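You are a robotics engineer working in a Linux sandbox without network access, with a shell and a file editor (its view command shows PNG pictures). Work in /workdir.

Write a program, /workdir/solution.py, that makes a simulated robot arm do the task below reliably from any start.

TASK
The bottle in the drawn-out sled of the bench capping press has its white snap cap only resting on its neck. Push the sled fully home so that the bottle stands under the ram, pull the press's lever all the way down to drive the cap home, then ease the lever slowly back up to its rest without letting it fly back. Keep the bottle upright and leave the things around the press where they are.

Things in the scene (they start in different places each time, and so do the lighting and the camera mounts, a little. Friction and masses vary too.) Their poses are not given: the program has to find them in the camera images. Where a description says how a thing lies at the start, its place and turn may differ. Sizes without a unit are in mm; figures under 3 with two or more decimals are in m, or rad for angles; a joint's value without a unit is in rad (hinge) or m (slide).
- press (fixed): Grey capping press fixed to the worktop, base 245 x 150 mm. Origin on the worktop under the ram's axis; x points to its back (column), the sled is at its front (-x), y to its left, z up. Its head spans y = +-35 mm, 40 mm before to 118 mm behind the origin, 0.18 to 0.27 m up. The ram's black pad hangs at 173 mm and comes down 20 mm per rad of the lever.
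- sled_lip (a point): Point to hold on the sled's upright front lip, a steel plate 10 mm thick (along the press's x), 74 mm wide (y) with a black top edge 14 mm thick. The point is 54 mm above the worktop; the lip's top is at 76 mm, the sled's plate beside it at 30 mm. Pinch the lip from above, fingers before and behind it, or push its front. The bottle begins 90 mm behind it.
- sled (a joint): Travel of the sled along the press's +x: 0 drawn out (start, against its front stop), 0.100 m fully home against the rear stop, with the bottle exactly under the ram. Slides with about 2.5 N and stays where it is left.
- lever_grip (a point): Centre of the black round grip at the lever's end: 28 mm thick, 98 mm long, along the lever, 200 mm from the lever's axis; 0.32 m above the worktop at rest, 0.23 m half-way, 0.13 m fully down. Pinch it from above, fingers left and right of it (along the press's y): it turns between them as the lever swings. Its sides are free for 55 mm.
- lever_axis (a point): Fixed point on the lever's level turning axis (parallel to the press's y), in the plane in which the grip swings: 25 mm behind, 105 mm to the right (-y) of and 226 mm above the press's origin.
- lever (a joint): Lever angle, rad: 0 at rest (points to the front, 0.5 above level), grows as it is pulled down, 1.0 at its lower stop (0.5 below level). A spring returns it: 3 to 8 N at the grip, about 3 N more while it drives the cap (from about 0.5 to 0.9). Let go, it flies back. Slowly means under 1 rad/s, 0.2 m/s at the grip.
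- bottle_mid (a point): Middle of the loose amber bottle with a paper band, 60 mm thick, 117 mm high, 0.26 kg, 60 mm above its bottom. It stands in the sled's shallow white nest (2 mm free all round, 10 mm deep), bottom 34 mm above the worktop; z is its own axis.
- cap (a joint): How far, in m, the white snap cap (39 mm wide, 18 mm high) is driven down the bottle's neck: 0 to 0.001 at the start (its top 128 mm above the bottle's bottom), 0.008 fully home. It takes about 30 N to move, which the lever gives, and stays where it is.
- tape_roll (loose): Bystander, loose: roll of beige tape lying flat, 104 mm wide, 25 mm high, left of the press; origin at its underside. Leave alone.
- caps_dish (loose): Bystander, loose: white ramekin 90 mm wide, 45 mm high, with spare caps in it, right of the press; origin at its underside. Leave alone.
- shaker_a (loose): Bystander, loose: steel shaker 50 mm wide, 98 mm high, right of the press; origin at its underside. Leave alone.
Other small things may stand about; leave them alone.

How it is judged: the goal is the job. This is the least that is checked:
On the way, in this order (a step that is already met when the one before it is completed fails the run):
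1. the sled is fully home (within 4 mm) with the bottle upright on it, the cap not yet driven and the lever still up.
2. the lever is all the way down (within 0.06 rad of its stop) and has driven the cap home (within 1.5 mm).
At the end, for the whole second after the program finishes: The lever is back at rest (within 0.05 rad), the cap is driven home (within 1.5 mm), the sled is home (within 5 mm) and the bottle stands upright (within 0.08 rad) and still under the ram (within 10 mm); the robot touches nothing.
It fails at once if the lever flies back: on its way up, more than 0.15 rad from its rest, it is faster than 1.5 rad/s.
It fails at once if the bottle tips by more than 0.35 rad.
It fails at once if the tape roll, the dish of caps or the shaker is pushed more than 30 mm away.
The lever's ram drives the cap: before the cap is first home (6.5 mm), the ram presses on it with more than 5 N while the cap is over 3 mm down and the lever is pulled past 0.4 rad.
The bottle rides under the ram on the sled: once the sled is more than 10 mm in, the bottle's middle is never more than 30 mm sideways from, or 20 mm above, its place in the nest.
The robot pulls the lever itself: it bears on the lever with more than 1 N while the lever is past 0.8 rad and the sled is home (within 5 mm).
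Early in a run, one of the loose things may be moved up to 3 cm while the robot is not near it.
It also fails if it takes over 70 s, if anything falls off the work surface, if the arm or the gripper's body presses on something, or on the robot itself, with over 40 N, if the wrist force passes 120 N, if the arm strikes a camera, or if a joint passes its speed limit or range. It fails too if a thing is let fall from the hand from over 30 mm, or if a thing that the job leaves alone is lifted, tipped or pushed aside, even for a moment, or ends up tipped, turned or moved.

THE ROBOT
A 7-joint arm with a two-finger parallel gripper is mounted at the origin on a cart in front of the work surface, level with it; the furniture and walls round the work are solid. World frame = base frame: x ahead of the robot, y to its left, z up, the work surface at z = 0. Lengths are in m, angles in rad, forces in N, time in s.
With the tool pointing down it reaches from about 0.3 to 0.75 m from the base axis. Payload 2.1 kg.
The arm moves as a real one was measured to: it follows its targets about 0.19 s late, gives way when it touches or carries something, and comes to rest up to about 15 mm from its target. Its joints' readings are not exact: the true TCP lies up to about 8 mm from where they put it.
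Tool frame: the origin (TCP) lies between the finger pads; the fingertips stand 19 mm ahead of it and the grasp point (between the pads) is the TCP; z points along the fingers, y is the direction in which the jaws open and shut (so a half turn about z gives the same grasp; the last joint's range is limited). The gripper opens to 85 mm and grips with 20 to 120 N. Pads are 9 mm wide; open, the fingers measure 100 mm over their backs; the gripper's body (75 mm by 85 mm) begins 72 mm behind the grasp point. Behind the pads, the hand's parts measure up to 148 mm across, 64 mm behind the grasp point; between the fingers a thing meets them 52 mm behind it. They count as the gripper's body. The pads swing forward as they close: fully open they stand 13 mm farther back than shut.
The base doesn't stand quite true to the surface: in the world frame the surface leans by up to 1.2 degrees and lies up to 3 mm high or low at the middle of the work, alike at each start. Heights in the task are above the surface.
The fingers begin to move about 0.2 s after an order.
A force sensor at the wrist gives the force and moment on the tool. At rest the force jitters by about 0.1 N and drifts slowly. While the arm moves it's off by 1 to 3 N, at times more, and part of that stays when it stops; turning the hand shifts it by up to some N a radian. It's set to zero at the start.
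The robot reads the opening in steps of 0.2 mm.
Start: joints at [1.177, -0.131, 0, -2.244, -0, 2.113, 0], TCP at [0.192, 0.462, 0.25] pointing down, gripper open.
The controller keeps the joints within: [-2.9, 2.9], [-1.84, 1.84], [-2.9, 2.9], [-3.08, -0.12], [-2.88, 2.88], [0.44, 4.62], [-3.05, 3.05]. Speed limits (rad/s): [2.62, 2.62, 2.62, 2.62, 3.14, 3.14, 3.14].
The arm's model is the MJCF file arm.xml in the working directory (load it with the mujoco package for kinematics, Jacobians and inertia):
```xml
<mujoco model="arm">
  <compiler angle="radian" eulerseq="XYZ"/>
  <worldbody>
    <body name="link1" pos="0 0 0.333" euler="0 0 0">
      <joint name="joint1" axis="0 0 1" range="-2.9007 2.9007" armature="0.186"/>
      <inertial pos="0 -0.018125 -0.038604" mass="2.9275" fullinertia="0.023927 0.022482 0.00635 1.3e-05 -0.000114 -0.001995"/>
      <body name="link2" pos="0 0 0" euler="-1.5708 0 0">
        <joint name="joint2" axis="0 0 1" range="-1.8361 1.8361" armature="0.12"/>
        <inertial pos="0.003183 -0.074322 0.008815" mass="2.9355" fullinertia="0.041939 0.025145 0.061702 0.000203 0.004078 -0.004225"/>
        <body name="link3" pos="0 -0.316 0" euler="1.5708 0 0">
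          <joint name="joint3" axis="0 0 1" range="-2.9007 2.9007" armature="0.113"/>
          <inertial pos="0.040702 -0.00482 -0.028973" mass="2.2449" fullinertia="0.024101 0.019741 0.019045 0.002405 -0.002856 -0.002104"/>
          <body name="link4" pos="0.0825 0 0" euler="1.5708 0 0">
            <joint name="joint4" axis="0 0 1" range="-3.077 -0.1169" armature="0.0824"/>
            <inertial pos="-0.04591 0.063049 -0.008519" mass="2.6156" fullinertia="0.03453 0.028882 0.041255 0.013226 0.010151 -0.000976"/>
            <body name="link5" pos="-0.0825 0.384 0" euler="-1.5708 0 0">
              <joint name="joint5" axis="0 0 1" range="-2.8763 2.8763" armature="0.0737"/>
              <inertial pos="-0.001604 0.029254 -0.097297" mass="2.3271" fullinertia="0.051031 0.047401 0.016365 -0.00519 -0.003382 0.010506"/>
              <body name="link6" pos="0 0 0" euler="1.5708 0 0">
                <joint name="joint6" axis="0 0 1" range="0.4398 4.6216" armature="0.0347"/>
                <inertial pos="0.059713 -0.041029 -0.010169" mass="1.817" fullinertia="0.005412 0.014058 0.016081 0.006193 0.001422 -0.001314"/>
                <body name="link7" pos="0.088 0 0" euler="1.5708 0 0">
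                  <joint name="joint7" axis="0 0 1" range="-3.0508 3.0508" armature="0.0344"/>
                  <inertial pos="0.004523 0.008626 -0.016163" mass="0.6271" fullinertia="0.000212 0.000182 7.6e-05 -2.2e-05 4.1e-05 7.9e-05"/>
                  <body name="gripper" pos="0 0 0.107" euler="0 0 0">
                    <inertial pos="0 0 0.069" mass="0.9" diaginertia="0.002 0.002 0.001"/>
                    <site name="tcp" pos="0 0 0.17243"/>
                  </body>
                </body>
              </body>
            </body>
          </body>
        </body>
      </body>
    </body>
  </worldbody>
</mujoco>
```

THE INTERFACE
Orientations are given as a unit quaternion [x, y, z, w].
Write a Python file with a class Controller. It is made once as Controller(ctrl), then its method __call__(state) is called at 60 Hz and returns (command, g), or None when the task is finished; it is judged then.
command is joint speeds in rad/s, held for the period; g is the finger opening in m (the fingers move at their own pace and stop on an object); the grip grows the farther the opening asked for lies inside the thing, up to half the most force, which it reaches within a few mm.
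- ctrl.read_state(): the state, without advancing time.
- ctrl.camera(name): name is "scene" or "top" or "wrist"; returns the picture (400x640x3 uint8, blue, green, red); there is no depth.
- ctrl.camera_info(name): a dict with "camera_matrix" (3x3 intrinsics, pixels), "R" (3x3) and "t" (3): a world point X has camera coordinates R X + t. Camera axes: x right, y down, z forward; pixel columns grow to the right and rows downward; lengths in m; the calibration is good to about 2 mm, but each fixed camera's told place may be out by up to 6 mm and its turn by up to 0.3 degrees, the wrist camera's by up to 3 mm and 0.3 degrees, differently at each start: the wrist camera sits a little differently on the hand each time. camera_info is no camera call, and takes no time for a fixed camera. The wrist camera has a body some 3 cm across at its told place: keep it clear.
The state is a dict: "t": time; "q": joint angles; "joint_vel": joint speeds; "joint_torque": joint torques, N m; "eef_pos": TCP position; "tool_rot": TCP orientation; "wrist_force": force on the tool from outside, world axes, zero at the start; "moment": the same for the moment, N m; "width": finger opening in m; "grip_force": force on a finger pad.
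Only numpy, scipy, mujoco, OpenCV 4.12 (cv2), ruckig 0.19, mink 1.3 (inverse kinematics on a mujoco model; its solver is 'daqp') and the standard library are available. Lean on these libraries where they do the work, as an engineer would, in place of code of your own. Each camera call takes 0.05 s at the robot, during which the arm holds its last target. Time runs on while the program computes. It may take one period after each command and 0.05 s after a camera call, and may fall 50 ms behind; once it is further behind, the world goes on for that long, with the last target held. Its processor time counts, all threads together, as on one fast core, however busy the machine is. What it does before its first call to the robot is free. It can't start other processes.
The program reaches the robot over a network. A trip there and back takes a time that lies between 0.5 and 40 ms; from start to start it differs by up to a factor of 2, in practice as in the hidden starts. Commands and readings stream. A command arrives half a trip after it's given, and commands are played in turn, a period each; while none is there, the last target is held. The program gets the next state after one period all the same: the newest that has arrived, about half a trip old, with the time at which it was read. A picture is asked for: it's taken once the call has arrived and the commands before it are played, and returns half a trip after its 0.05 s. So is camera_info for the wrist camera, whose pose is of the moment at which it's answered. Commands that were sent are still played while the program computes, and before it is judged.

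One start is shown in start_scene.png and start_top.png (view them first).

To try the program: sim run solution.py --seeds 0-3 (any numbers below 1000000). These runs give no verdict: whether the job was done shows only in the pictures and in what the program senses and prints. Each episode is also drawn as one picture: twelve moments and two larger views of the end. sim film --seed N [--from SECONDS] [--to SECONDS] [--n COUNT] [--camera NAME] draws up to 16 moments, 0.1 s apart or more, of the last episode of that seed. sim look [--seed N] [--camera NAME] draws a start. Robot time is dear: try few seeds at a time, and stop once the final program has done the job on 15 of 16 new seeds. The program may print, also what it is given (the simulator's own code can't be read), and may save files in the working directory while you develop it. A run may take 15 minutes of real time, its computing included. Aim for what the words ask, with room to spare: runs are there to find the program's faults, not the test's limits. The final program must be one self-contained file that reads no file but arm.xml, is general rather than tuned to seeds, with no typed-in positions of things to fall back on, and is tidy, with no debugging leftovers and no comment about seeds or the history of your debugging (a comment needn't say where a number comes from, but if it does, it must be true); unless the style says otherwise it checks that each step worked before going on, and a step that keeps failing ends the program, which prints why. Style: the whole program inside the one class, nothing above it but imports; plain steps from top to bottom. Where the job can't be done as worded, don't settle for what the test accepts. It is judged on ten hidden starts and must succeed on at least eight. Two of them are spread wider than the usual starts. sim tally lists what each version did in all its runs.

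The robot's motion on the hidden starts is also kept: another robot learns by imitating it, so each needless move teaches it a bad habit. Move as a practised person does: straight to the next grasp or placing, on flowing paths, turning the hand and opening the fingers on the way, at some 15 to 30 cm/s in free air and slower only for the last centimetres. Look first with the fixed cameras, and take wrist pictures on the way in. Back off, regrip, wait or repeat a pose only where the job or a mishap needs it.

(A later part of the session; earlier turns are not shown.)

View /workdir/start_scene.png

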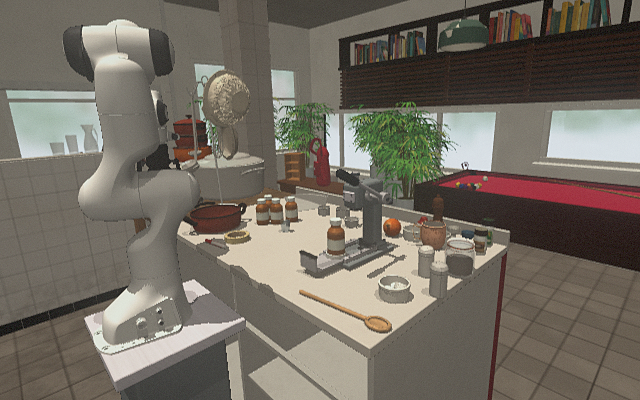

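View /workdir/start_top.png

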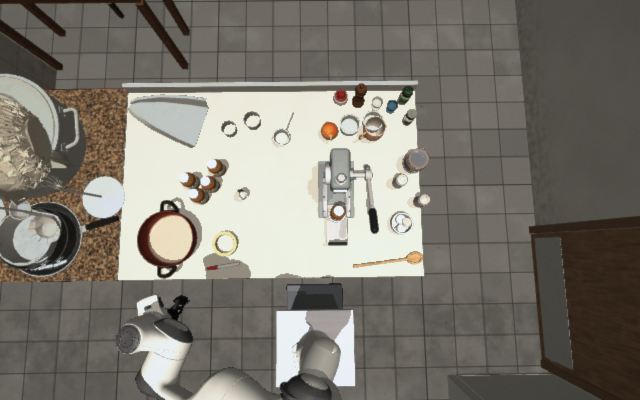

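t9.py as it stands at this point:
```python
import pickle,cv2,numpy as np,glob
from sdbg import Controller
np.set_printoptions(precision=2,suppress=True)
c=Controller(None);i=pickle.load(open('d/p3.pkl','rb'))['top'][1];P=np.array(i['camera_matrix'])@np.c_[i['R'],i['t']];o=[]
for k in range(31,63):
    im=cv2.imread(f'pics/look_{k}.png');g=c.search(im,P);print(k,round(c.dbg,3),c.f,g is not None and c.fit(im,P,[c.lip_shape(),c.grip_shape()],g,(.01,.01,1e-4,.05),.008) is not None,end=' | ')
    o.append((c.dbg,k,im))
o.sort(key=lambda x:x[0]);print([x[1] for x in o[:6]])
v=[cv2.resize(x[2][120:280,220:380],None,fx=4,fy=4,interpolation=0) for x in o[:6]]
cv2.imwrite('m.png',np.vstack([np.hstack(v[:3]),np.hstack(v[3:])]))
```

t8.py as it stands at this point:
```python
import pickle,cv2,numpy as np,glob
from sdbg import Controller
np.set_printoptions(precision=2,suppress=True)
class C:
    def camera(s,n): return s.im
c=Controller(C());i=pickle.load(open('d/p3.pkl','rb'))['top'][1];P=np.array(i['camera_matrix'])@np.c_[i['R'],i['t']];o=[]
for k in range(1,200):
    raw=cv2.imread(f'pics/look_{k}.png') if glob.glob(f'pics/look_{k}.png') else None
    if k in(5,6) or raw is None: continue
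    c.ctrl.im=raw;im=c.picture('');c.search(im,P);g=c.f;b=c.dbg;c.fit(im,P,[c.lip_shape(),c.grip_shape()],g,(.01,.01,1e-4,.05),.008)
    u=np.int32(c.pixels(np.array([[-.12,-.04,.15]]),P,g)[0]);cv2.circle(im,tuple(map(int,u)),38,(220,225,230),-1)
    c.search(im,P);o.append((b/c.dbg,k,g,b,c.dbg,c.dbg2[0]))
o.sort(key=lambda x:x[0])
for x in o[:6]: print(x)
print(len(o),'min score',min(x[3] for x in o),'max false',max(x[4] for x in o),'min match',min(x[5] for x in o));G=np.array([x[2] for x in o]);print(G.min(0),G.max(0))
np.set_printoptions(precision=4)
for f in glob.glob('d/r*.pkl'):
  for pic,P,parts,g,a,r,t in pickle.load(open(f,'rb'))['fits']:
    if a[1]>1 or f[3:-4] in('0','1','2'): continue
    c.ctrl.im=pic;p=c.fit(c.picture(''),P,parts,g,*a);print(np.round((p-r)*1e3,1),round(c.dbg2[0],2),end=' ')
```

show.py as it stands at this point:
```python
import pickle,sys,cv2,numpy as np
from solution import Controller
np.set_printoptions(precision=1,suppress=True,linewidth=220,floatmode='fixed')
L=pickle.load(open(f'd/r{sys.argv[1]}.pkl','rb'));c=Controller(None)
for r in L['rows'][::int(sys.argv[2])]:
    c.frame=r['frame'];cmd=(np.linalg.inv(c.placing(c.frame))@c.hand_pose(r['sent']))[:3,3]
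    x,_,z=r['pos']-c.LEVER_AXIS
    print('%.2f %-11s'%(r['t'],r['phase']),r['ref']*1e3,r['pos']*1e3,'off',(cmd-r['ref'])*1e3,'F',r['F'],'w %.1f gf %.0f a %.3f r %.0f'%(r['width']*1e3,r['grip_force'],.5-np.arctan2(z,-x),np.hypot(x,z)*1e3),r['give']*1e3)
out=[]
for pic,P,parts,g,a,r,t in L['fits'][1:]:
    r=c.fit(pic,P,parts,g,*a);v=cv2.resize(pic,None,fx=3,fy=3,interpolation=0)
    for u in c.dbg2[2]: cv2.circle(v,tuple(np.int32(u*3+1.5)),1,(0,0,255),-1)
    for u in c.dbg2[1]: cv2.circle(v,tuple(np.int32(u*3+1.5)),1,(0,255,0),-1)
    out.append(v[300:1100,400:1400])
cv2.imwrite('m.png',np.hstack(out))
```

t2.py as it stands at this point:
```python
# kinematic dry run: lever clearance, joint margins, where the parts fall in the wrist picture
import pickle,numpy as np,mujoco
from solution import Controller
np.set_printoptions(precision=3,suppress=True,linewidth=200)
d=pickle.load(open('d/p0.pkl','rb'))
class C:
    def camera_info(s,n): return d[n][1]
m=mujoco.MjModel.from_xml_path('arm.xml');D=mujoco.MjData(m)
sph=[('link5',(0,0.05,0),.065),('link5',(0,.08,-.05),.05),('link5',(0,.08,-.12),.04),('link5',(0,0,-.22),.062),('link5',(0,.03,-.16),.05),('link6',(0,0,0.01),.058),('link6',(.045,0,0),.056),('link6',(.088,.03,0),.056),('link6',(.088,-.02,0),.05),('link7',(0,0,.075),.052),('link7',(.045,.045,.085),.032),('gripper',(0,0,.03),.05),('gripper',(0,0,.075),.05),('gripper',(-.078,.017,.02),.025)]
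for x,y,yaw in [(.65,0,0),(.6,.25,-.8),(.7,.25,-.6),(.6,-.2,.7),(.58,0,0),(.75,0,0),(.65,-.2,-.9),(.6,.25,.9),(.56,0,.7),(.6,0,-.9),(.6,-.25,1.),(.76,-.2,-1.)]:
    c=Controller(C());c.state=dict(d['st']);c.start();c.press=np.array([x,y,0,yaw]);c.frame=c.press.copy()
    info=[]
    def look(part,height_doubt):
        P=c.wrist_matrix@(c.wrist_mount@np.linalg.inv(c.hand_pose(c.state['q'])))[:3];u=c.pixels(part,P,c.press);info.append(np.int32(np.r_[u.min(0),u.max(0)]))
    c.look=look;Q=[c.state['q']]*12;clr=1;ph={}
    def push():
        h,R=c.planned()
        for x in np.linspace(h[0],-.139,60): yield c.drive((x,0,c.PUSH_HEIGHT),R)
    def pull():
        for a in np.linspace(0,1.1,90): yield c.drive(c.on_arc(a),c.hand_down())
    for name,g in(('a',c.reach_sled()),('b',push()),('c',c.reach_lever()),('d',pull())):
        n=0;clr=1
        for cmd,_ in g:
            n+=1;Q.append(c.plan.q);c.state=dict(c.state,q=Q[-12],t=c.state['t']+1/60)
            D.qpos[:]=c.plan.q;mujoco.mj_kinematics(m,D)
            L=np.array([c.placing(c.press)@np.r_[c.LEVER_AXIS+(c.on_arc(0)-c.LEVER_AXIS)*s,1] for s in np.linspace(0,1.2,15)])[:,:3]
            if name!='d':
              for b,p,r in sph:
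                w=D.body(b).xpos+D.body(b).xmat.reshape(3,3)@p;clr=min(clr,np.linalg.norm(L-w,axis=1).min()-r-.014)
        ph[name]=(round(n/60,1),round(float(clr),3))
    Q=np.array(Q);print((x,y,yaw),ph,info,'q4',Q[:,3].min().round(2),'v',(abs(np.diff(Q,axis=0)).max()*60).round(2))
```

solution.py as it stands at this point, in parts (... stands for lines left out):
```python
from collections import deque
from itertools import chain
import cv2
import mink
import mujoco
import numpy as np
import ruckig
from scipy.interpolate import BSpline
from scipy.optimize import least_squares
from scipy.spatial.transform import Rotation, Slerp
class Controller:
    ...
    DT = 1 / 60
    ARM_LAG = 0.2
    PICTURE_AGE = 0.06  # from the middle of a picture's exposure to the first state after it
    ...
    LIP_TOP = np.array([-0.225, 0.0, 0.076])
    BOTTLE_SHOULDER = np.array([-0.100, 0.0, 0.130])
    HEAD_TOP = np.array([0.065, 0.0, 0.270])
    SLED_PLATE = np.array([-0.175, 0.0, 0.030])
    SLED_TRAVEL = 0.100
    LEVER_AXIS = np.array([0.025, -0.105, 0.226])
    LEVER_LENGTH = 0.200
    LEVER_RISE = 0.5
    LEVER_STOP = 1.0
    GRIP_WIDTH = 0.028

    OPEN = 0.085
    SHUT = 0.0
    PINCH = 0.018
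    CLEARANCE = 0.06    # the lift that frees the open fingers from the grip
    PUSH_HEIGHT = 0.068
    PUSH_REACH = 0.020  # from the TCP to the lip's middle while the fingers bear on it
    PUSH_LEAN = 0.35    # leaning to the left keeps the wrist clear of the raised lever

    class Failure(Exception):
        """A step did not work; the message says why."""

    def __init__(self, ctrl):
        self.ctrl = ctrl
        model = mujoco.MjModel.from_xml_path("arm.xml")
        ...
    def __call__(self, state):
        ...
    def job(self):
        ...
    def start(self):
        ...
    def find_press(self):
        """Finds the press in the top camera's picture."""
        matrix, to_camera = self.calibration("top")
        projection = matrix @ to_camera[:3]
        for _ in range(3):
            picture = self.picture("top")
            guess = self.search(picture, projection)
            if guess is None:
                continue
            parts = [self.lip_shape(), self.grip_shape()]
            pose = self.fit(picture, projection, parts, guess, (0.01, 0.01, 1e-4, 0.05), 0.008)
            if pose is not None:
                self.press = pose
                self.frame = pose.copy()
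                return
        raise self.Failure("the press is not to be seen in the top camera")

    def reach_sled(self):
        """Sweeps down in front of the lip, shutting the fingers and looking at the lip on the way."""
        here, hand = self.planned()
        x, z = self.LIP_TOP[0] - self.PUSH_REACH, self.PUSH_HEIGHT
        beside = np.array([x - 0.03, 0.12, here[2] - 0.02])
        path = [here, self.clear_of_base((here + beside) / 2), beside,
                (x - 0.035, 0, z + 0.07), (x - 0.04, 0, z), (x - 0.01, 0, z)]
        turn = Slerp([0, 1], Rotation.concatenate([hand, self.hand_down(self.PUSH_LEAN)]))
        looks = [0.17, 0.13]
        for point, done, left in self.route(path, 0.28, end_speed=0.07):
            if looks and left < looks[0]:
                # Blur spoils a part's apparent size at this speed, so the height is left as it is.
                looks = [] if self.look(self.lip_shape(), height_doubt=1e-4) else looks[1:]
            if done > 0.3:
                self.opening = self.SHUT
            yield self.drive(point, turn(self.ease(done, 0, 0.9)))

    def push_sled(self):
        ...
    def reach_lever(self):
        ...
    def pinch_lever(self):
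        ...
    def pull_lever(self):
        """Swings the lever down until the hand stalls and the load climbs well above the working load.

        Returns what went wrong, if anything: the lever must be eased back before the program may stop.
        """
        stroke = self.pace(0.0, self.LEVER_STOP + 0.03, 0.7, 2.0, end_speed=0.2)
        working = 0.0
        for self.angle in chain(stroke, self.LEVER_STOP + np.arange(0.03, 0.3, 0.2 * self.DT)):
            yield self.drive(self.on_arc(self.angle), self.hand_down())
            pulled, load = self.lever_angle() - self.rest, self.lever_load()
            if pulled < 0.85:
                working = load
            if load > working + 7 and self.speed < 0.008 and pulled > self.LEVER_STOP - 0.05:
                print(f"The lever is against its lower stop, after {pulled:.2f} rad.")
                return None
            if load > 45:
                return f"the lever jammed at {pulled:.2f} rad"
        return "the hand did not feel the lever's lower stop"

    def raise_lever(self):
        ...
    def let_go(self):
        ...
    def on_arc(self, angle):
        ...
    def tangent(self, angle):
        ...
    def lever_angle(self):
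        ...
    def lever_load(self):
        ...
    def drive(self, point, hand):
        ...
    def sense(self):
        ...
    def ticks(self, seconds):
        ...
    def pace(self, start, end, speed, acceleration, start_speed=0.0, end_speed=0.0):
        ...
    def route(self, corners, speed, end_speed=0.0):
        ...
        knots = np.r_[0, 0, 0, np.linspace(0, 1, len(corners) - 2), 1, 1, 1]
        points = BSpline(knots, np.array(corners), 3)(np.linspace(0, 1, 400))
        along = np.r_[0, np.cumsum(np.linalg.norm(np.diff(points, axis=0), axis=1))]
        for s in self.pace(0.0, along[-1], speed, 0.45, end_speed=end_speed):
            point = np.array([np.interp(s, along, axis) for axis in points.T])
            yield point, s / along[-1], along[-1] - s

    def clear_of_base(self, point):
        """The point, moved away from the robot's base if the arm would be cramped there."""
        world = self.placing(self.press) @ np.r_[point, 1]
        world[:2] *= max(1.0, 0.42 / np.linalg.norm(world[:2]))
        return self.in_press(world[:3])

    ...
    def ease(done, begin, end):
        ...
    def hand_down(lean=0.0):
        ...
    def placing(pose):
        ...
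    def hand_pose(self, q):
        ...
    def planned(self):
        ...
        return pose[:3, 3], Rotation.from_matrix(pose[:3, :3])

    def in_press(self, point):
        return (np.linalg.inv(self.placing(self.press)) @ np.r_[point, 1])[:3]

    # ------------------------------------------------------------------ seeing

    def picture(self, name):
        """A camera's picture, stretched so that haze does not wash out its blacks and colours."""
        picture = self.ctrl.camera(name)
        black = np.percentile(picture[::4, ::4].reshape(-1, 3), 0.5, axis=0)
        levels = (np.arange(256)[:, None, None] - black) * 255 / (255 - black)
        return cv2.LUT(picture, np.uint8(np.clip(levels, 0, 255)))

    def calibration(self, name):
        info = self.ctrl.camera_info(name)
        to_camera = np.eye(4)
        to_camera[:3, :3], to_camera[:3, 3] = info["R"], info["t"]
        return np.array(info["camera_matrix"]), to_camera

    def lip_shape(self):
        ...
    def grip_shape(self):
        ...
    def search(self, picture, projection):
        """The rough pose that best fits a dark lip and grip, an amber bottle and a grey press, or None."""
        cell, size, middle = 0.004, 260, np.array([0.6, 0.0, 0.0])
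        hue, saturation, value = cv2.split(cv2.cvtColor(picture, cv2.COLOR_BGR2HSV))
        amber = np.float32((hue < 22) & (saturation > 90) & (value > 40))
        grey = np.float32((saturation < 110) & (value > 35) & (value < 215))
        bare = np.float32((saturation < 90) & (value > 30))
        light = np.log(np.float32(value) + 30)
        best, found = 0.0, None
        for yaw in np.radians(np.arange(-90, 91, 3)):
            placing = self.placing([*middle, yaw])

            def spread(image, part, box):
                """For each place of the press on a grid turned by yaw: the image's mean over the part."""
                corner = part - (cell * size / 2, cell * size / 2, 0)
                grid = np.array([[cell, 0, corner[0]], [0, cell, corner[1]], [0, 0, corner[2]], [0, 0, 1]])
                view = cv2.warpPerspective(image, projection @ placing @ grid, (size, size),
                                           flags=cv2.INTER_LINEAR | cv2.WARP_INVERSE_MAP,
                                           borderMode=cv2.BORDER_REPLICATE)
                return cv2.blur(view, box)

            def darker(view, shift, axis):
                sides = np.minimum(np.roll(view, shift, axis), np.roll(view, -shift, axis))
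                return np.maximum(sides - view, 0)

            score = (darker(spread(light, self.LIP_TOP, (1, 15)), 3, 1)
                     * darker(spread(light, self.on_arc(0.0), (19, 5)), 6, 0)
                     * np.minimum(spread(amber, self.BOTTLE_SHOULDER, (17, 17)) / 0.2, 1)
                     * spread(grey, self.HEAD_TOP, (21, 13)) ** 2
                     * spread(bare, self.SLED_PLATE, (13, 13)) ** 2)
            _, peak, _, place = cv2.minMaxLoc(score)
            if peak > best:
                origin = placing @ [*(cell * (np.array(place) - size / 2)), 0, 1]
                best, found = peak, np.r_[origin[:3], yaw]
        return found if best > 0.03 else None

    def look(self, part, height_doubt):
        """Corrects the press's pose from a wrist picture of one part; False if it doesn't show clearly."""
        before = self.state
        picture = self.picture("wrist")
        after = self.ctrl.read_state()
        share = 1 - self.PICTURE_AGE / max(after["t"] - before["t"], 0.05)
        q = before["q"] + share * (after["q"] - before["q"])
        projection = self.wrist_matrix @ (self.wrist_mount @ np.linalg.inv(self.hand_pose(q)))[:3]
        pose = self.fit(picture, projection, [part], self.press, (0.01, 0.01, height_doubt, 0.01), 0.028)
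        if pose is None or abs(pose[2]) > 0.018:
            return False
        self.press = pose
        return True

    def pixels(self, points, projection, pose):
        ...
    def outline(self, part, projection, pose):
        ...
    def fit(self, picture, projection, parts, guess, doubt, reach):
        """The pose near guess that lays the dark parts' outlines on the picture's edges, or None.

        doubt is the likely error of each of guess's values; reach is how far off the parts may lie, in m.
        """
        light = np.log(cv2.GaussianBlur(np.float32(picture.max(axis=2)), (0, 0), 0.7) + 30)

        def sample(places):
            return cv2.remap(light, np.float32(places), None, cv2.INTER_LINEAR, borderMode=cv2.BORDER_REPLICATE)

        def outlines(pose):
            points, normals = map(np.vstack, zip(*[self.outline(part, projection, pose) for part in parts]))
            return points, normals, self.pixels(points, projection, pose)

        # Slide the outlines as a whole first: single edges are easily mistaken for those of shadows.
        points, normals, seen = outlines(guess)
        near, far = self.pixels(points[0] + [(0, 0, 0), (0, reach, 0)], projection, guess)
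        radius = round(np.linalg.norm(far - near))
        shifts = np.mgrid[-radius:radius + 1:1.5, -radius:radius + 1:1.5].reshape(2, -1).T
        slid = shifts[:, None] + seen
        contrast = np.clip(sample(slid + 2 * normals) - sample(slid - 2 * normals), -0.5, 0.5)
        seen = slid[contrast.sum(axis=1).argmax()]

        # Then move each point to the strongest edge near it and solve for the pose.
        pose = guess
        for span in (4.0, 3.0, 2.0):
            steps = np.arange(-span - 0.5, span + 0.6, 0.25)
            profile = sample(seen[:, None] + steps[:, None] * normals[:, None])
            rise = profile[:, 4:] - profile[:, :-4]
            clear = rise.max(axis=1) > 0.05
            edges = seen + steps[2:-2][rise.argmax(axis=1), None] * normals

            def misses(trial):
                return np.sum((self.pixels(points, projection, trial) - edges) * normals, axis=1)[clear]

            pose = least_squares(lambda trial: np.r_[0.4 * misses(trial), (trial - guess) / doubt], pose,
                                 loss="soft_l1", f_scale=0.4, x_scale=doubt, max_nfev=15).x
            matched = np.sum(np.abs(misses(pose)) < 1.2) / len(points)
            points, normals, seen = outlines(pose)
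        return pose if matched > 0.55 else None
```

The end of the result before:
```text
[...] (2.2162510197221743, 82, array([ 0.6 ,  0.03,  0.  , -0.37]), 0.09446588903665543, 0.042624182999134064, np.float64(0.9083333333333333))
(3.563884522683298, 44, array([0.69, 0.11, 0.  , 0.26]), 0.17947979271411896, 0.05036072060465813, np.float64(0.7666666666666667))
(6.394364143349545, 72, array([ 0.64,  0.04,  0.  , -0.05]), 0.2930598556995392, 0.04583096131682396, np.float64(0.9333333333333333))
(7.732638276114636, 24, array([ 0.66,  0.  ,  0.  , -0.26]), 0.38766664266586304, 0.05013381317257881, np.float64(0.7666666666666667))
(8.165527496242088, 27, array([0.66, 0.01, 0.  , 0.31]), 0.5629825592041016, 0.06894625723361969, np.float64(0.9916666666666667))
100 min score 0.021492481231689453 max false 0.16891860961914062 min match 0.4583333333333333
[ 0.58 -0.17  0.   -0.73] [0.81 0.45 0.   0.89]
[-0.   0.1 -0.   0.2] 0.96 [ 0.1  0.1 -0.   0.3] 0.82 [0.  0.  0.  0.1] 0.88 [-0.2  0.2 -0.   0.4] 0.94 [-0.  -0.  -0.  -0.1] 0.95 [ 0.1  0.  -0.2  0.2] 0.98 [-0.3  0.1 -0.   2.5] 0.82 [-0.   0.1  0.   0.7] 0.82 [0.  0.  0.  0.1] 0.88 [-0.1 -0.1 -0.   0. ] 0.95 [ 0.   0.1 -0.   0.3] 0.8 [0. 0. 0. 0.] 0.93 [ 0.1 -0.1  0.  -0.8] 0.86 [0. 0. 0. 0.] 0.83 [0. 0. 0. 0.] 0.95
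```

```bash
cd /workdir; cat > t9.py <<'E'
import cv2,numpy as np
from sdbg import Controller
class C:
    def camera(s,n): return s.im
c=Controller(C());a=[];b=[]
for k in (74,82,44):
    c.ctrl.im=cv2.imread(f'pics/look_{k}.png');im=c.picture('');print(np.percentile(c.ctrl.im.reshape(-1,3),[.1,.5,2],axis=0))
    a.append(cv2.resize(im[120:280,220:380],None,fx=4,fy=4,interpolation=0));b.append(c.ctrl.im)
cv2.imwrite('m.png',np.vstack([np.hstack(a),np.hstack(b)]))
E
python t9.py
```

View /workdir/m.png

```text
[[14. 21. 33.]
 [20. 27. 38.]
 [25. 35. 48.]]
[[20.    28.    38.999]
 [25.    35.    47.   ]
 [28.    39.    52.   ]]
[[17. 23. 27.]
 [20. 26. 37.]
 [30. 40. 52.]]
```

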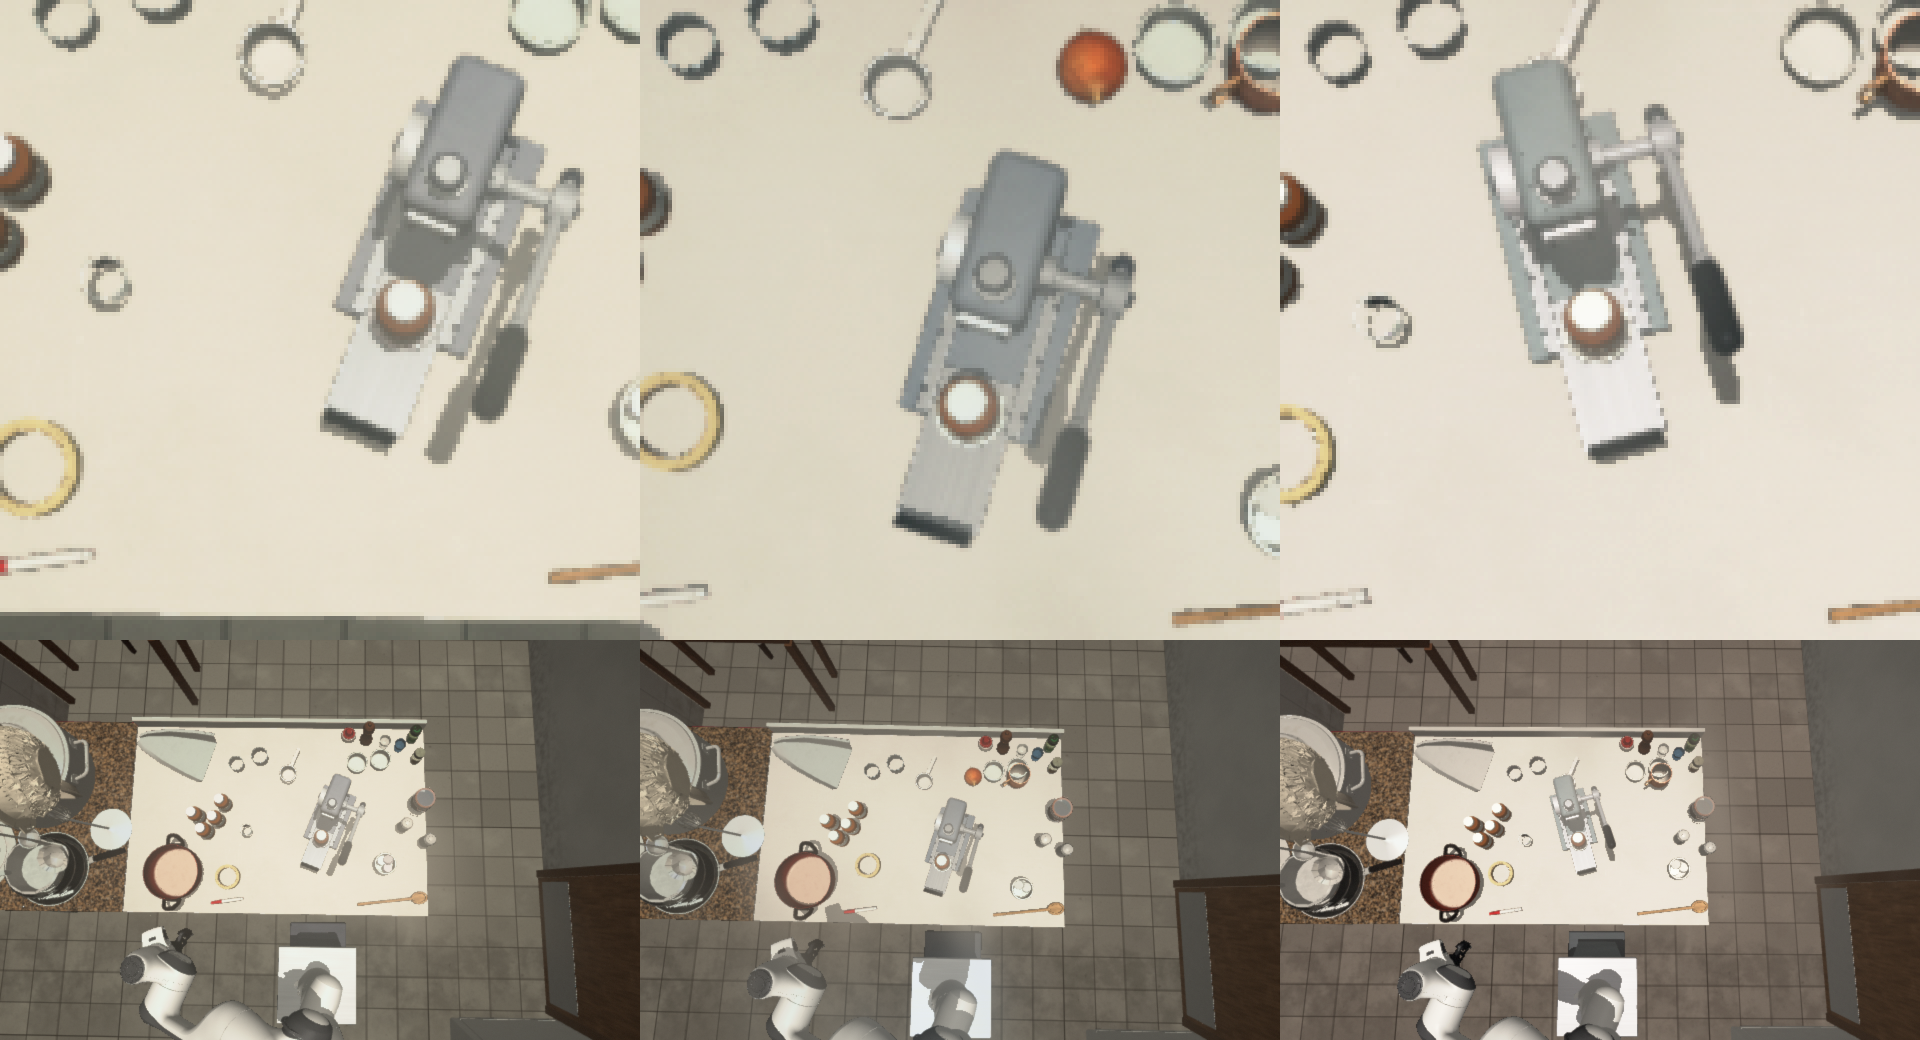

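```bash
cd /workdir; python - <<'E'
s=open('solution.py').read()
def rep(a,b):
    global s
    assert a in s,a
    s=s.replace(a,b)
def between(a,b,new):
    global s
    i=s.index(a);j=s.index(b,i);s=s[:i]+new+s[j:]
between('    def picture(self','    def calibration','')
rep('self.picture("top")','self.ctrl.camera("top")');rep('self.picture("wrist")','self.ctrl.camera("wrist")')
between('        hue, saturation, value =','        best, found = 0.0','''        _, green, red = cv2.split(np.float32(picture))
        _, saturation, value = cv2.split(cv2.cvtColor(picture, cv2.COLOR_BGR2HSV))
        amber = np.clip((red - green - 15) / 20, 0, 1)
        plain = np.float32((saturation < 80) & (value > 50)) * (1 - amber)
        grey = plain * (value < 215)
        light = np.log(np.float32(value) + 10)
''')
rep("return np.maximum(sides - view, 0)","return np.tanh(np.maximum(sides - view, 0) / 0.6)")
rep("spread(bare,","spread(plain,")
rep("/ 0.2, 1)","/ 0.25, 1)")
open('solution.py','w').write(s)
open('sdbg.py','w').write(s.replace("        return found if best","        self.dbg=best;self.f=found\n        return found if best").replace("        return pose if matched","        self.dbg2=[matched]\n        return pose if matched"))
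E
sed -i "s/im=c.picture('')/im=raw/; /^np.set_printoptions(precision=4)/,\$d; s/c.dbg2\[0\]))/c.dbg2[0],c.f))/" t8.py; python t8.py
```

```text
(4.253014014790688, 47, array([ 0.59, -0.09,  0.  ,  0.63]), 0.9512383341789246, 0.22366216778755188, np.float64(0.9166666666666666), array([ 0.79,  0.45,  0.  , -0.47]))
(4.302344330414496, 74, array([ 0.7 , -0.04,  0.  , -0.42]), 0.13880276679992676, 0.03226212412118912, np.float64(0.7666666666666667), array([ 0.81,  0.45,  0.  , -0.58]))
(4.550140209652283, 49, array([ 0.66, -0.15,  0.  ,  0.05]), 0.6670723557472229, 0.14660479128360748, np.float64(0.75), array([ 0.98, -0.02,  0.  ,  0.58]))
(4.58040388473426, 59, array([ 0.65, -0.03,  0.  ,  0.63]), 0.7148941159248352, 0.15607665479183197, np.float64(0.8333333333333334), array([ 0.77,  0.47,  0.  , -0.58]))
(4.617997460347192, 65, array([0.66, 0.07, 0.  , 0.1 ]), 0.8288015127182007, 0.17947205901145935, np.float64(0.9), array([ 1.06, -0.23,  0.  , -0.31]))
(4.65718936815289, 32, array([ 0.65,  0.08,  0.  , -0.52]), 0.8671891689300537, 0.18620440363883972, np.float64(0.9166666666666666), array([ 1.06, -0.24,  0.  , -0.31]))
100 min score 0.13880276679992676 max false 0.22366216778755188 min match 0.7083333333333334
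[ 0.58 -0.17  0.   -0.73] [0.73 0.25 0.   0.89]
```

```bash
cd /workdir; sim run solution.py --seeds 71; sim run solution.py --seeds 35; sim run solution.py --seeds 2000-2005
```

```text
seed 71: ran (14.85 s, 0.33 s of it while the program computed)
  peaks (forces smoothed over 0.04 s; joint_speed as a share of its limit): {'wrist_N': 23.9, 'joint_speed': 0.27}
  printed:
    The sled is against its rear stop, -0 mm from where it was expected.
    The lever is against its lower stop, after 0.97 rad.
    The lever is back at rest and the hand is clear.
seed 71 drawn, picture: /workdir/pics/film_15_71.png
1 run
seed 35: ran (15.74 s, 0.17 s of it while the program computed)
  peaks (forces smoothed over 0.04 s; joint_speed as a share of its limit): {'wrist_N': 36.5, 'joint_speed': 0.48}
  printed:
    The sled is against its rear stop, +1 mm from where it was expected.
    The lever is against its lower stop, after 1.00 rad.
    The lever is back at rest and the hand is clear.
seed 35 drawn, picture: /workdir/pics/film_16_35.png
1 run
seed 2000: ran (15.42 s, 0.39 s of it while the program computed)
  peaks (forces smoothed over 0.04 s; joint_speed as a share of its limit): {'wrist_N': 40.19, 'joint_speed': 0.29}
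  printed:
    The sled is against its rear stop, -1 mm from where it was expected.
    The lever is against its lower stop, after 1.00 rad.
    The lever is back at rest and the hand is clear.
seed 2001: ran (15.56 s, 0.11 s of it while the program computed)
  peaks (forces smoothed over 0.04 s; joint_speed as a share of its limit): {'wrist_N': 32.04, 'joint_speed': 0.72}
  printed:
    The sled is against its rear stop, +2 mm from where it was expected.
    The lever is against its lower stop, after 0.97 rad.
    The lever is back at rest and the hand is clear.
seed 2002: ran (14.44 s, 0.18 s of it while the program computed)
  peaks (forces smoothed over 0.04 s; joint_speed as a share of its limit): {'wrist_N': 22.24, 'joint_speed': 0.32}
  printed:
    The sled is against its rear stop, +1 mm from where it was expected.
    The lever is against its lower stop, after 0.98 rad.
    The lever is back at rest and the hand is clear.
seed 2003: ran (14.04 s, 0.19 s of it while the program computed)
  peaks (forces smoothed over 0.04 s; joint_speed as a share of its limit): {'wrist_N': 24.69, 'joint_speed': 0.3}
  printed:
    The sled is against its rear stop, -3 mm from where it was expected.
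    The lever is against its lower stop, after 0.98 rad.
    The lever is back at rest and the hand is clear.
seed 2004: ran (14.82 s, 0.29 s of it while the program computed)
  peaks (forces smoothed over 0.04 s; joint_speed as a share of its limit): {'wrist_N': 29.68, 'joint_speed': 0.31}
  printed:
    The sled is against its rear stop, -0 mm from where it was expected.
    The lever is against its lower stop, after 0.98 rad.
    The lever is back at rest and the hand is clear.
seed 2005: ran (16.06 s, 0.35 s of it while the program computed)
  peaks (forces smoothed over 0.04 s; joint_speed as a share of its limit): {'wrist_N': 35.56, 'joint_speed': 0.45}
  printed:
    The sled is against its rear stop, +5 mm from where it was expected.
    The lever is against its lower stop, after 1.01 rad.
    The lever is back at rest and the hand is clear.
seed 2000 drawn, picture: /workdir/pics/film_22_2000.png
seed 2001 drawn, picture: /workdir/pics/film_22_2001.png
seed 2002 drawn, picture: /workdir/pics/film_22_2002.png
seed 2003 drawn, picture: /workdir/pics/film_22_2003.png
seed 2004 drawn, picture: /workdir/pics/film_22_2004.png
seed 2005 drawn, picture: /workdir/pics/film_22_2005.png
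6 run
```

```bash
cd /workdir; sed -i 's/^out=\[\]/sys.exit()\nout=[]/' show.py; python show.py 620_407 3 | grep -E "pull|raise" | awk '$1>10.1 && $1<11.6' | cut -c1-135; python show.py 620_407 3 | tail -22| head -8 | cut -c1-135; sim film --seed 2001 --from 0.6 --to 5 --n 12 --camera scene
```

View /workdir/pics/film_22_2001.png

```text
10.15 pull_lever  [-154.5 -105.0  137.8] [-168.4 -103.8  173.5] off [  2.8  -0.4 -10.8] F [-3.6  3.2 11.5] w 25.4 gf 62 a 0.765 r 200 [
10.20 pull_lever  [-152.4 -105.0  133.5] [-166.7 -103.8  167.6] off [  3.4  -0.4 -11.6] F [-3.8  4.2 11.0] w 25.4 gf 62 a 0.796 r 200 [
10.25 pull_lever  [-150.6 -105.0  130.2] [-164.8 -103.7  161.5] off [  4.0  -0.4 -12.2] F [-4.5  4.1 11.6] w 25.4 gf 62 a 0.828 r 200 [
10.30 pull_lever  [-149.2 -105.0  127.7] [-162.6 -103.7  155.3] off [  4.6  -0.5 -12.5] F [-4.1  3.8 11.8] w 25.4 gf 63 a 0.860 r 200 [
10.35 pull_lever  [-148.1 -105.0  125.8] [-160.3 -103.7  149.4] off [  5.1  -0.6 -12.3] F [-3.9  2.9 11.5] w 25.4 gf 63 a 0.892 r 201 [
10.40 pull_lever  [-147.6 -105.0  124.9] [-158.0 -103.6  144.0] off [  5.3  -0.8 -11.6] F [-4.2  2.2 11.7] w 25.6 gf 63 a 0.921 r 201 [
10.45 pull_lever  [-146.5 -105.0  123.2] [-155.9 -103.6  139.4] off [  5.2  -0.9 -10.6] F [-4.0  1.7 11.6] w 25.6 gf 64 a 0.947 r 201 [
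10.50 pull_lever  [-145.5 -105.0  121.5] [-154.1 -103.5  135.9] off [ 5.0 -1.1 -9.5] F [-4.5  1.7 12.6] w 25.6 gf 64 a 0.966 r 201 [0.0
10.55 pull_lever  [-144.5 -105.0  119.8] [-153.1 -103.6  134.0] off [ 4.9 -1.1 -8.8] F [-5.6  2.3 15.0] w 25.6 gf 64 a 0.977 r 200 [0.0
10.60 pull_lever  [-143.4 -105.0  118.1] [-152.9 -103.6  133.5] off [ 5.0 -1.1 -8.9] F [-7.0  4.2 16.2] w 25.6 gf 65 a 0.980 r 200 [0.0
10.65 pull_lever  [-142.3 -105.0  116.4] [-152.8 -103.6  133.5] off [ 5.5 -1.0 -9.6] F [-8.1  5.1 16.5] w 25.6 gf 64 a 0.980 r 200 [0.0
10.70 pull_lever  [-141.2 -105.0  114.7] [-152.8 -103.6  133.5] off [  6.2  -1.0 -11.0] F [-8.5  5.0 16.3] w 25.6 gf 64 a 0.980 r 200 [
10.75 pull_lever  [-140.1 -105.0  113.1] [-152.8 -103.6  133.4] off [  7.1  -0.9 -12.5] F [-8.7  4.8 16.5] w 25.6 gf 64 a 0.980 r 200 [
10.80 pull_lever  [-138.9 -105.0  111.4] [-152.7 -103.5  133.2] off [  8.0  -0.8 -14.1] F [-8.8  4.0 16.8] w 25.6 gf 65 a 0.981 r 200 [
10.85 pull_lever  [-137.8 -105.0  109.8] [-152.4 -103.5  132.7] off [  8.9  -0.7 -15.6] F [-9.0  3.7 17.3] w 25.6 gf 65 a 0.984 r 200 [
10.90 pull_lever  [-136.6 -105.0  108.2] [-152.0 -103.4  131.9] off [  9.6  -0.6 -16.8] F [-9.8  3.9 18.3] w 25.6 gf 65 a 0.989 r 200 [
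10.95 pull_lever  [-135.4 -105.0  106.6] [-151.4 -103.4  130.7] off [ 10.2  -0.6 -17.6] F [-10.4   4.0  19.4] w 25.6 gf 65 a 0.995 r 20
11.00 pull_lever  [-134.2 -105.0  105.0] [-150.7 -103.4  129.4] off [ 10.7  -0.5 -18.2] F [-11.2   4.2  20.6] w 25.6 gf 65 a 1.003 r 20
11.05 pull_lever  [-133.0 -105.0  103.4] [-150.2 -103.5  128.8] off [ 11.2  -0.4 -18.9] F [-15.3   7.2  27.9] w 25.6 gf 67 a 1.006 r 20
11.10 pull_lever  [-131.8 -105.0  101.8] [-150.3 -103.5  128.9] off [ 12.1  -0.2 -20.1] F [-16.8   8.3  28.6] w 25.6 gf 66 a 1.006 r 20
11.15 raise_lever [-131.4 -105.0  101.3] [-150.2 -103.5  128.9] off [ 13.1  -0.1 -21.6] F [-17.4   7.9  28.6] w 25.6 gf 66 a 1.006 r 20
11.20 raise_lever [-131.5 -105.0  101.5] [-150.2 -103.4  128.8] off [ 14.5  -0.5 -21.8] F [-18.0   7.5  29.0] w 25.6 gf 67 a 1.006 r 20
11.25 raise_lever [-132.1 -105.0  102.3] [-150.2 -103.4  128.8] off [ 16.2  -1.1 -21.1] F [-18.4   7.3  30.1] w 25.6 gf 67 a 1.007 r 20
11.30 raise_lever [-133.3 -105.0  103.8] [-150.1 -103.4  128.8] off [ 18.1  -1.9 -20.1] F [-18.9   7.3  30.5] w 25.6 gf 67 a 1.007 r 20
11.35 raise_lever [-135.1 -105.0  106.1] [-150.1 -103.5  128.8] off [ 19.6  -2.6 -19.2] F [-19.2   7.6  30.2] w 25.6 gf 67 a 1.007 r 20
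11.40 raise_lever [-137.4 -105.0  109.3] [-150.1 -103.5  128.8] off [ 20.1  -3.0 -18.8] F [-19.6   8.0  29.8] w 25.6 gf 67 a 1.007 r 20
11.45 raise_lever [-140.2 -105.0  113.3] [-150.1 -103.5  128.9] off [ 19.9  -3.1 -18.9] F [-19.9   8.7  29.4] w 25.6 gf 67 a 1.007 r 20
11.50 raise_lever [-143.4 -105.0  118.1] [-150.1 -103.6  128.9] off [ 19.0  -2.9 -19.4] F [-19.9   9.2  29.0] w 25.6 gf 67 a 1.006 r 20
11.55 raise_lever [-146.8 -105.0  123.5] [-150.2 -103.6  129.1] off [ 17.3  -2.4 -20.5] F [-19.3   9.6  27.4] w 25.6 gf 66 a 1.005 r 20
13.30 raise_lever [-149.7 -105.0  323.3] [-154.5 -105.2  312.8] off [0.2 0.4 2.0] F [ 2.9 -1.5 -0.0] w 25.4 gf 63 a 0.050 r 199 [0.0 0.
13.35 raise_lever [-149.6 -105.0  323.6] [-152.4 -105.3  316.9] off [0.0 0.4 1.6] F [ 2.7 -1.7 -0.4] w 25.6 gf 63 a 0.027 r 199 [0.0 0.
13.40 raise_lever [-149.5 -105.0  323.6] [-150.8 -105.3  320.0] off [-0.2  0.4  1.2] F [ 2.5 -1.4 -0.3] w 25.6 gf 63 a 0.009 r 199 [0.0
13.45 let_go      [-149.5 -105.0  323.6] [-150.0 -105.2  321.0] off [-0.3  0.4  1.1] F [ 0.7 -3.1 -4.0] w 25.6 gf 63 a 0.003 r 199 [0.0
13.50 let_go      [-149.5 -105.0  323.6] [-150.5 -105.4  320.3] off [0.2 0.4 2.0] F [ 0.7 -0.6 -0.6] w 25.6 gf 63 a 0.007 r 199 [0.0 0.
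13.55 let_go      [-149.5 -105.0  323.6] [-150.5 -105.4  320.3] off [0.6 0.4 2.8] F [0.6 0.1 0.4] w 25.6 gf 63 a 0.007 r 199 [0.0 0.0 0
13.60 let_go      [-149.5 -105.0  323.6] [-150.3 -105.4  320.7] off [0.7 0.4 2.9] F [0.9 0.5 0.4] w 25.6 gf 63 a 0.005 r 199 [0.0 0.0 0
13.65 let_go      [-149.5 -105.0  323.6] [-150.2 -105.4  320.6] off [0.7 0.4 2.9] F [ 0.6  0.2 -1.4] w 29.1 gf 0 a 0.005 r 199 [0.0 0.0
picture: /workdir/pics/part_2_2001.png
```

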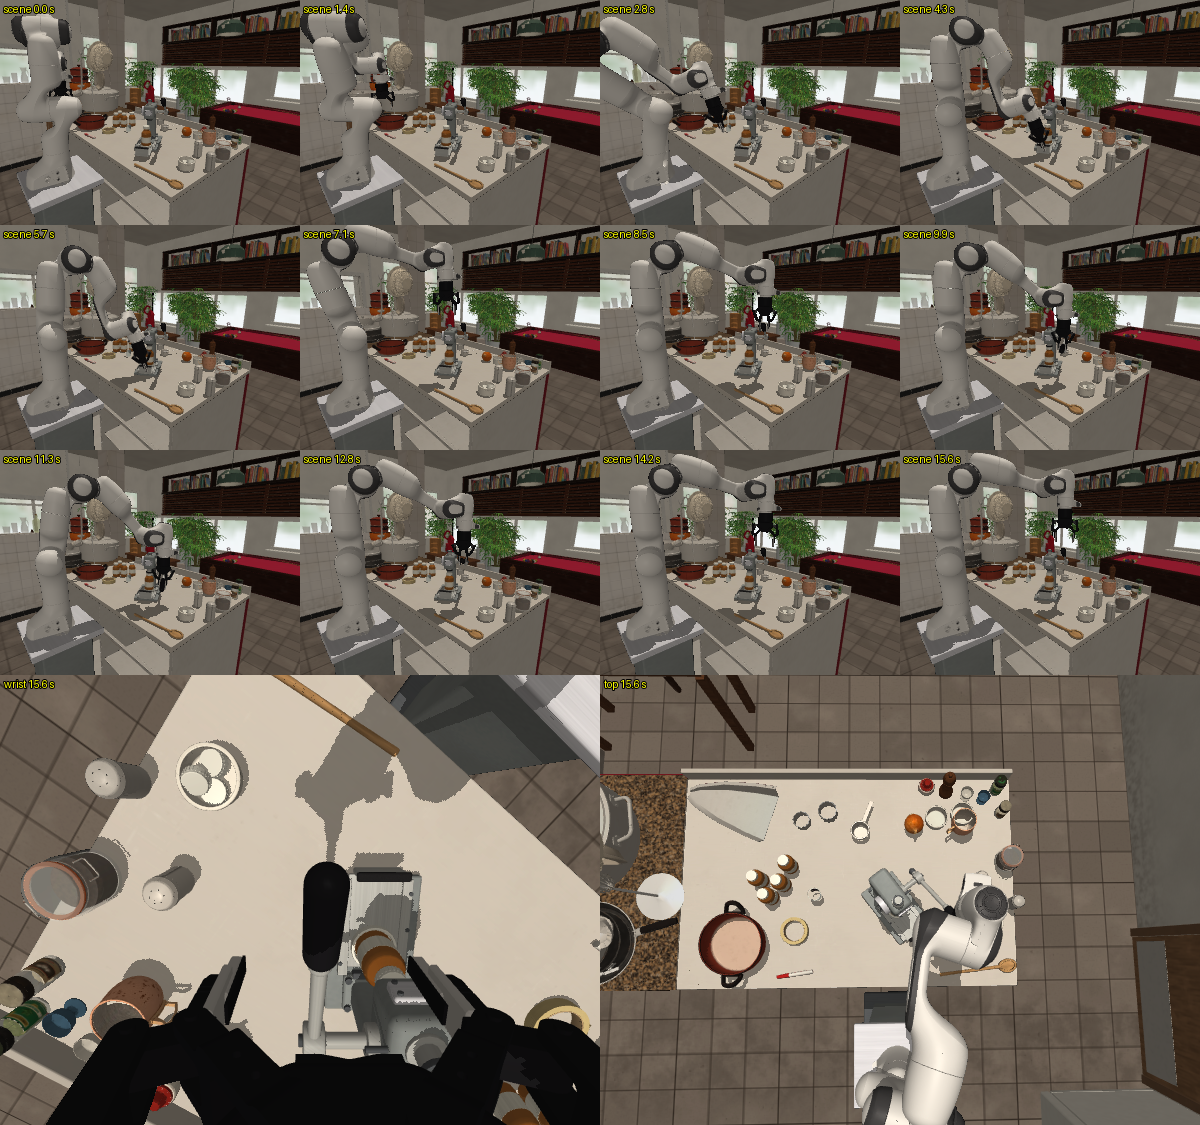

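```bash
cd /workdir; python - <<'E'
s=open('solution.py').read()
def rep(a,b):
    global s
    assert a in s,a
    s=s.replace(a,b)
rep("Swings the lever down until the hand stalls and the load climbs well above the working load.","Swings the lever down, through the last stiff squeeze on the seated cap, onto its stop.")
rep("self.LEVER_STOP + 0.03, 0.7, 2.0, end_speed=0.2)","self.LEVER_STOP + 0.08, 0.7, 2.0, end_speed=0.2)")
rep("np.arange(0.03, 0.3, 0.2 * self.DT)","np.arange(0.08, 0.32, 0.2 * self.DT)")
rep("if load > working + 7 and self.speed < 0.008 and pulled > self.LEVER_STOP - 0.05:","if load > working + 13 and pulled > self.LEVER_STOP - 0.04:")
rep("if load > 45:","if load > 40:")
rep("after {pulled:.2f} rad.","after {pulled:.3f} rad.")
rep("    PUSH_LEAN = 0.35    # leaning to the left keeps the wrist clear of the raised lever\n","")
rep("self.hand_down(self.PUSH_LEAN)","self.hand_down(self.push_lean())")
rep('''    def clear_of_base''','''    def push_lean(self):
        """The hand's lean while it pushes: more, the more the raised lever is turned towards the wrist."""
        turned_away = self.press[3] - np.arctan2(self.press[1], self.press[0])
        return np.clip(0.22 - 0.3 * turned_away, 0.0, 0.4)

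    def clear_of_base''')
open('solution.py','w').write(s)
E
sed -i 's/clr=min(clr,np.linalg.norm(L-w,axis=1).min()-r-.014)/clr=min(clr,np.linalg.norm(L-w,axis=1).min()-r-.014) if name!="c" or n<100 else clr/; s/(.76,-.2,-1.)\]/(.76,-.2,-1.),(.63,0,.35),(.62,-.03,.65)]/' t2.py; python t2.py | sed 's/, dtype=int32//g; s/array//g; s/, (\[32.*\])\]//'
```

```text
(0.65, 0, 0) {'a': (2.8, 0.08), 'b': (1.0, 0.057), 'c': (2.7, 0.057), 'd': (1.5, 1.0)} [([196, 205, 263, 238]), ([226, 222, 297, 251]) q4 -2.79 v 0.81
(0.6, 0.25, -0.8) {'a': (2.2, 0.074), 'b': (1.0, 0.044), 'c': (2.7, 0.044), 'd': (1.5, 1.0)} [([257, 201, 308, 260]), ([262, 199, 324, 249]) q4 -2.35 v 1.8
(0.7, 0.25, -0.6) {'a': (2.4, 0.083), 'b': (1.0, 0.043), 'c': (2.7, 0.043), 'd': (1.5, 1.0)} [([248, 221, 305, 271]), ([261, 216, 326, 259]) q4 -2.24 v 1.8
(0.6, -0.2, 0.7) {'a': (4.1, 0.046), 'b': (1.0, 0.019), 'c': (2.7, 0.019), 'd': (1.5, 1.0)} [([172, 194, 251, 210]), ([203, 223, 283, 238]) q4 -2.7 v 1.47
(0.58, 0, 0) {'a': (2.7, 0.08), 'b': (1.0, 0.053), 'c': (2.7, 0.053), 'd': (1.5, 1.0)} [([194, 193, 261, 227]), ([228, 218, 299, 248]) q4 -3.0 v 0.96
(0.75, 0, 0) {'a': (2.9, 0.08), 'b': (1.0, 0.06), 'c': (2.7, 0.06), 'd': (1.5, 1.0)} [([199, 220, 265, 250]), ([231, 230, 301, 258]) q4 -2.47 v 0.77
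(0.65, -0.2, -0.9) {'a': (3.1, 0.095), 'b': (1.0, 0.068), 'c': (2.7, 0.069), 'd': (1.5, 1.0)} [([246, 242, 305, 281]), ([266, 236, 331, 271]) q4 -2.4 v 0.92
(0.6, 0.25, 0.9) {'a': (2.7, 0.056), 'b': (1.0, 0.031), 'c': (2.7, 0.031), 'd': (1.5, 1.0)} [([183, 202, 256, 221]), ([213, 226, 289, 244]) q4 -2.73 v 1.04
(0.56, 0, 0.7) {'a': (3.4, 0.047), 'b': (1.0, 0.021), 'c': (2.7, 0.021), 'd': (1.5, 1.0)} [([173, 192, 251, 211]), ([204, 222, 283, 239]) q4 -2.88 v 1.05
(0.6, 0, -0.9) {'a': (2.5, 0.08), 'b': (1.0, 0.062), 'c': (2.7, 0.064), 'd': (1.5, 1.0)} [([236, 211, 291, 262]), ([257, 214, 320, 258]) q4 -2.62 v 1.36
(0.6, -0.25, 1.0) {'a': (4.5, 0.046), 'b': (1.0, 0.019), 'c': (2.7, 0.019), 'd': (1.5, 1.0)} [([180, 183, 259, 198]), ([206, 216, 286, 231]) q4 -2.68 v 1.8
(0.76, -0.2, -1.0) {'a': (3.4, 0.094), 'b': (1.0, 0.068), 'c': (2.7, 0.068), 'd': (1.5, 1.0)} [([268, 262, 328, 299]), ([278, 247, 342, 280]) q4 -2.27 v 1.33
(0.63, 0, 0.35) {'a': (3.0, 0.063), 'b': (1.0, 0.039), 'c': (2.7, 0.039), 'd': (1.5, 1.0)} [([184, 203, 255, 227]), ([217, 225, 291, 247]) q4 -2.85 v 0.92
(0.62, -0.03, 0.65) {'a': (3.5, 0.047), 'b': (1.0, 0.021), 'c': (2.7, 0.021), 'd': (1.5, 1.0)} [([170, 199, 247, 218]), ([203, 225, 281, 242]) q4 -2.76 v 1.12
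```

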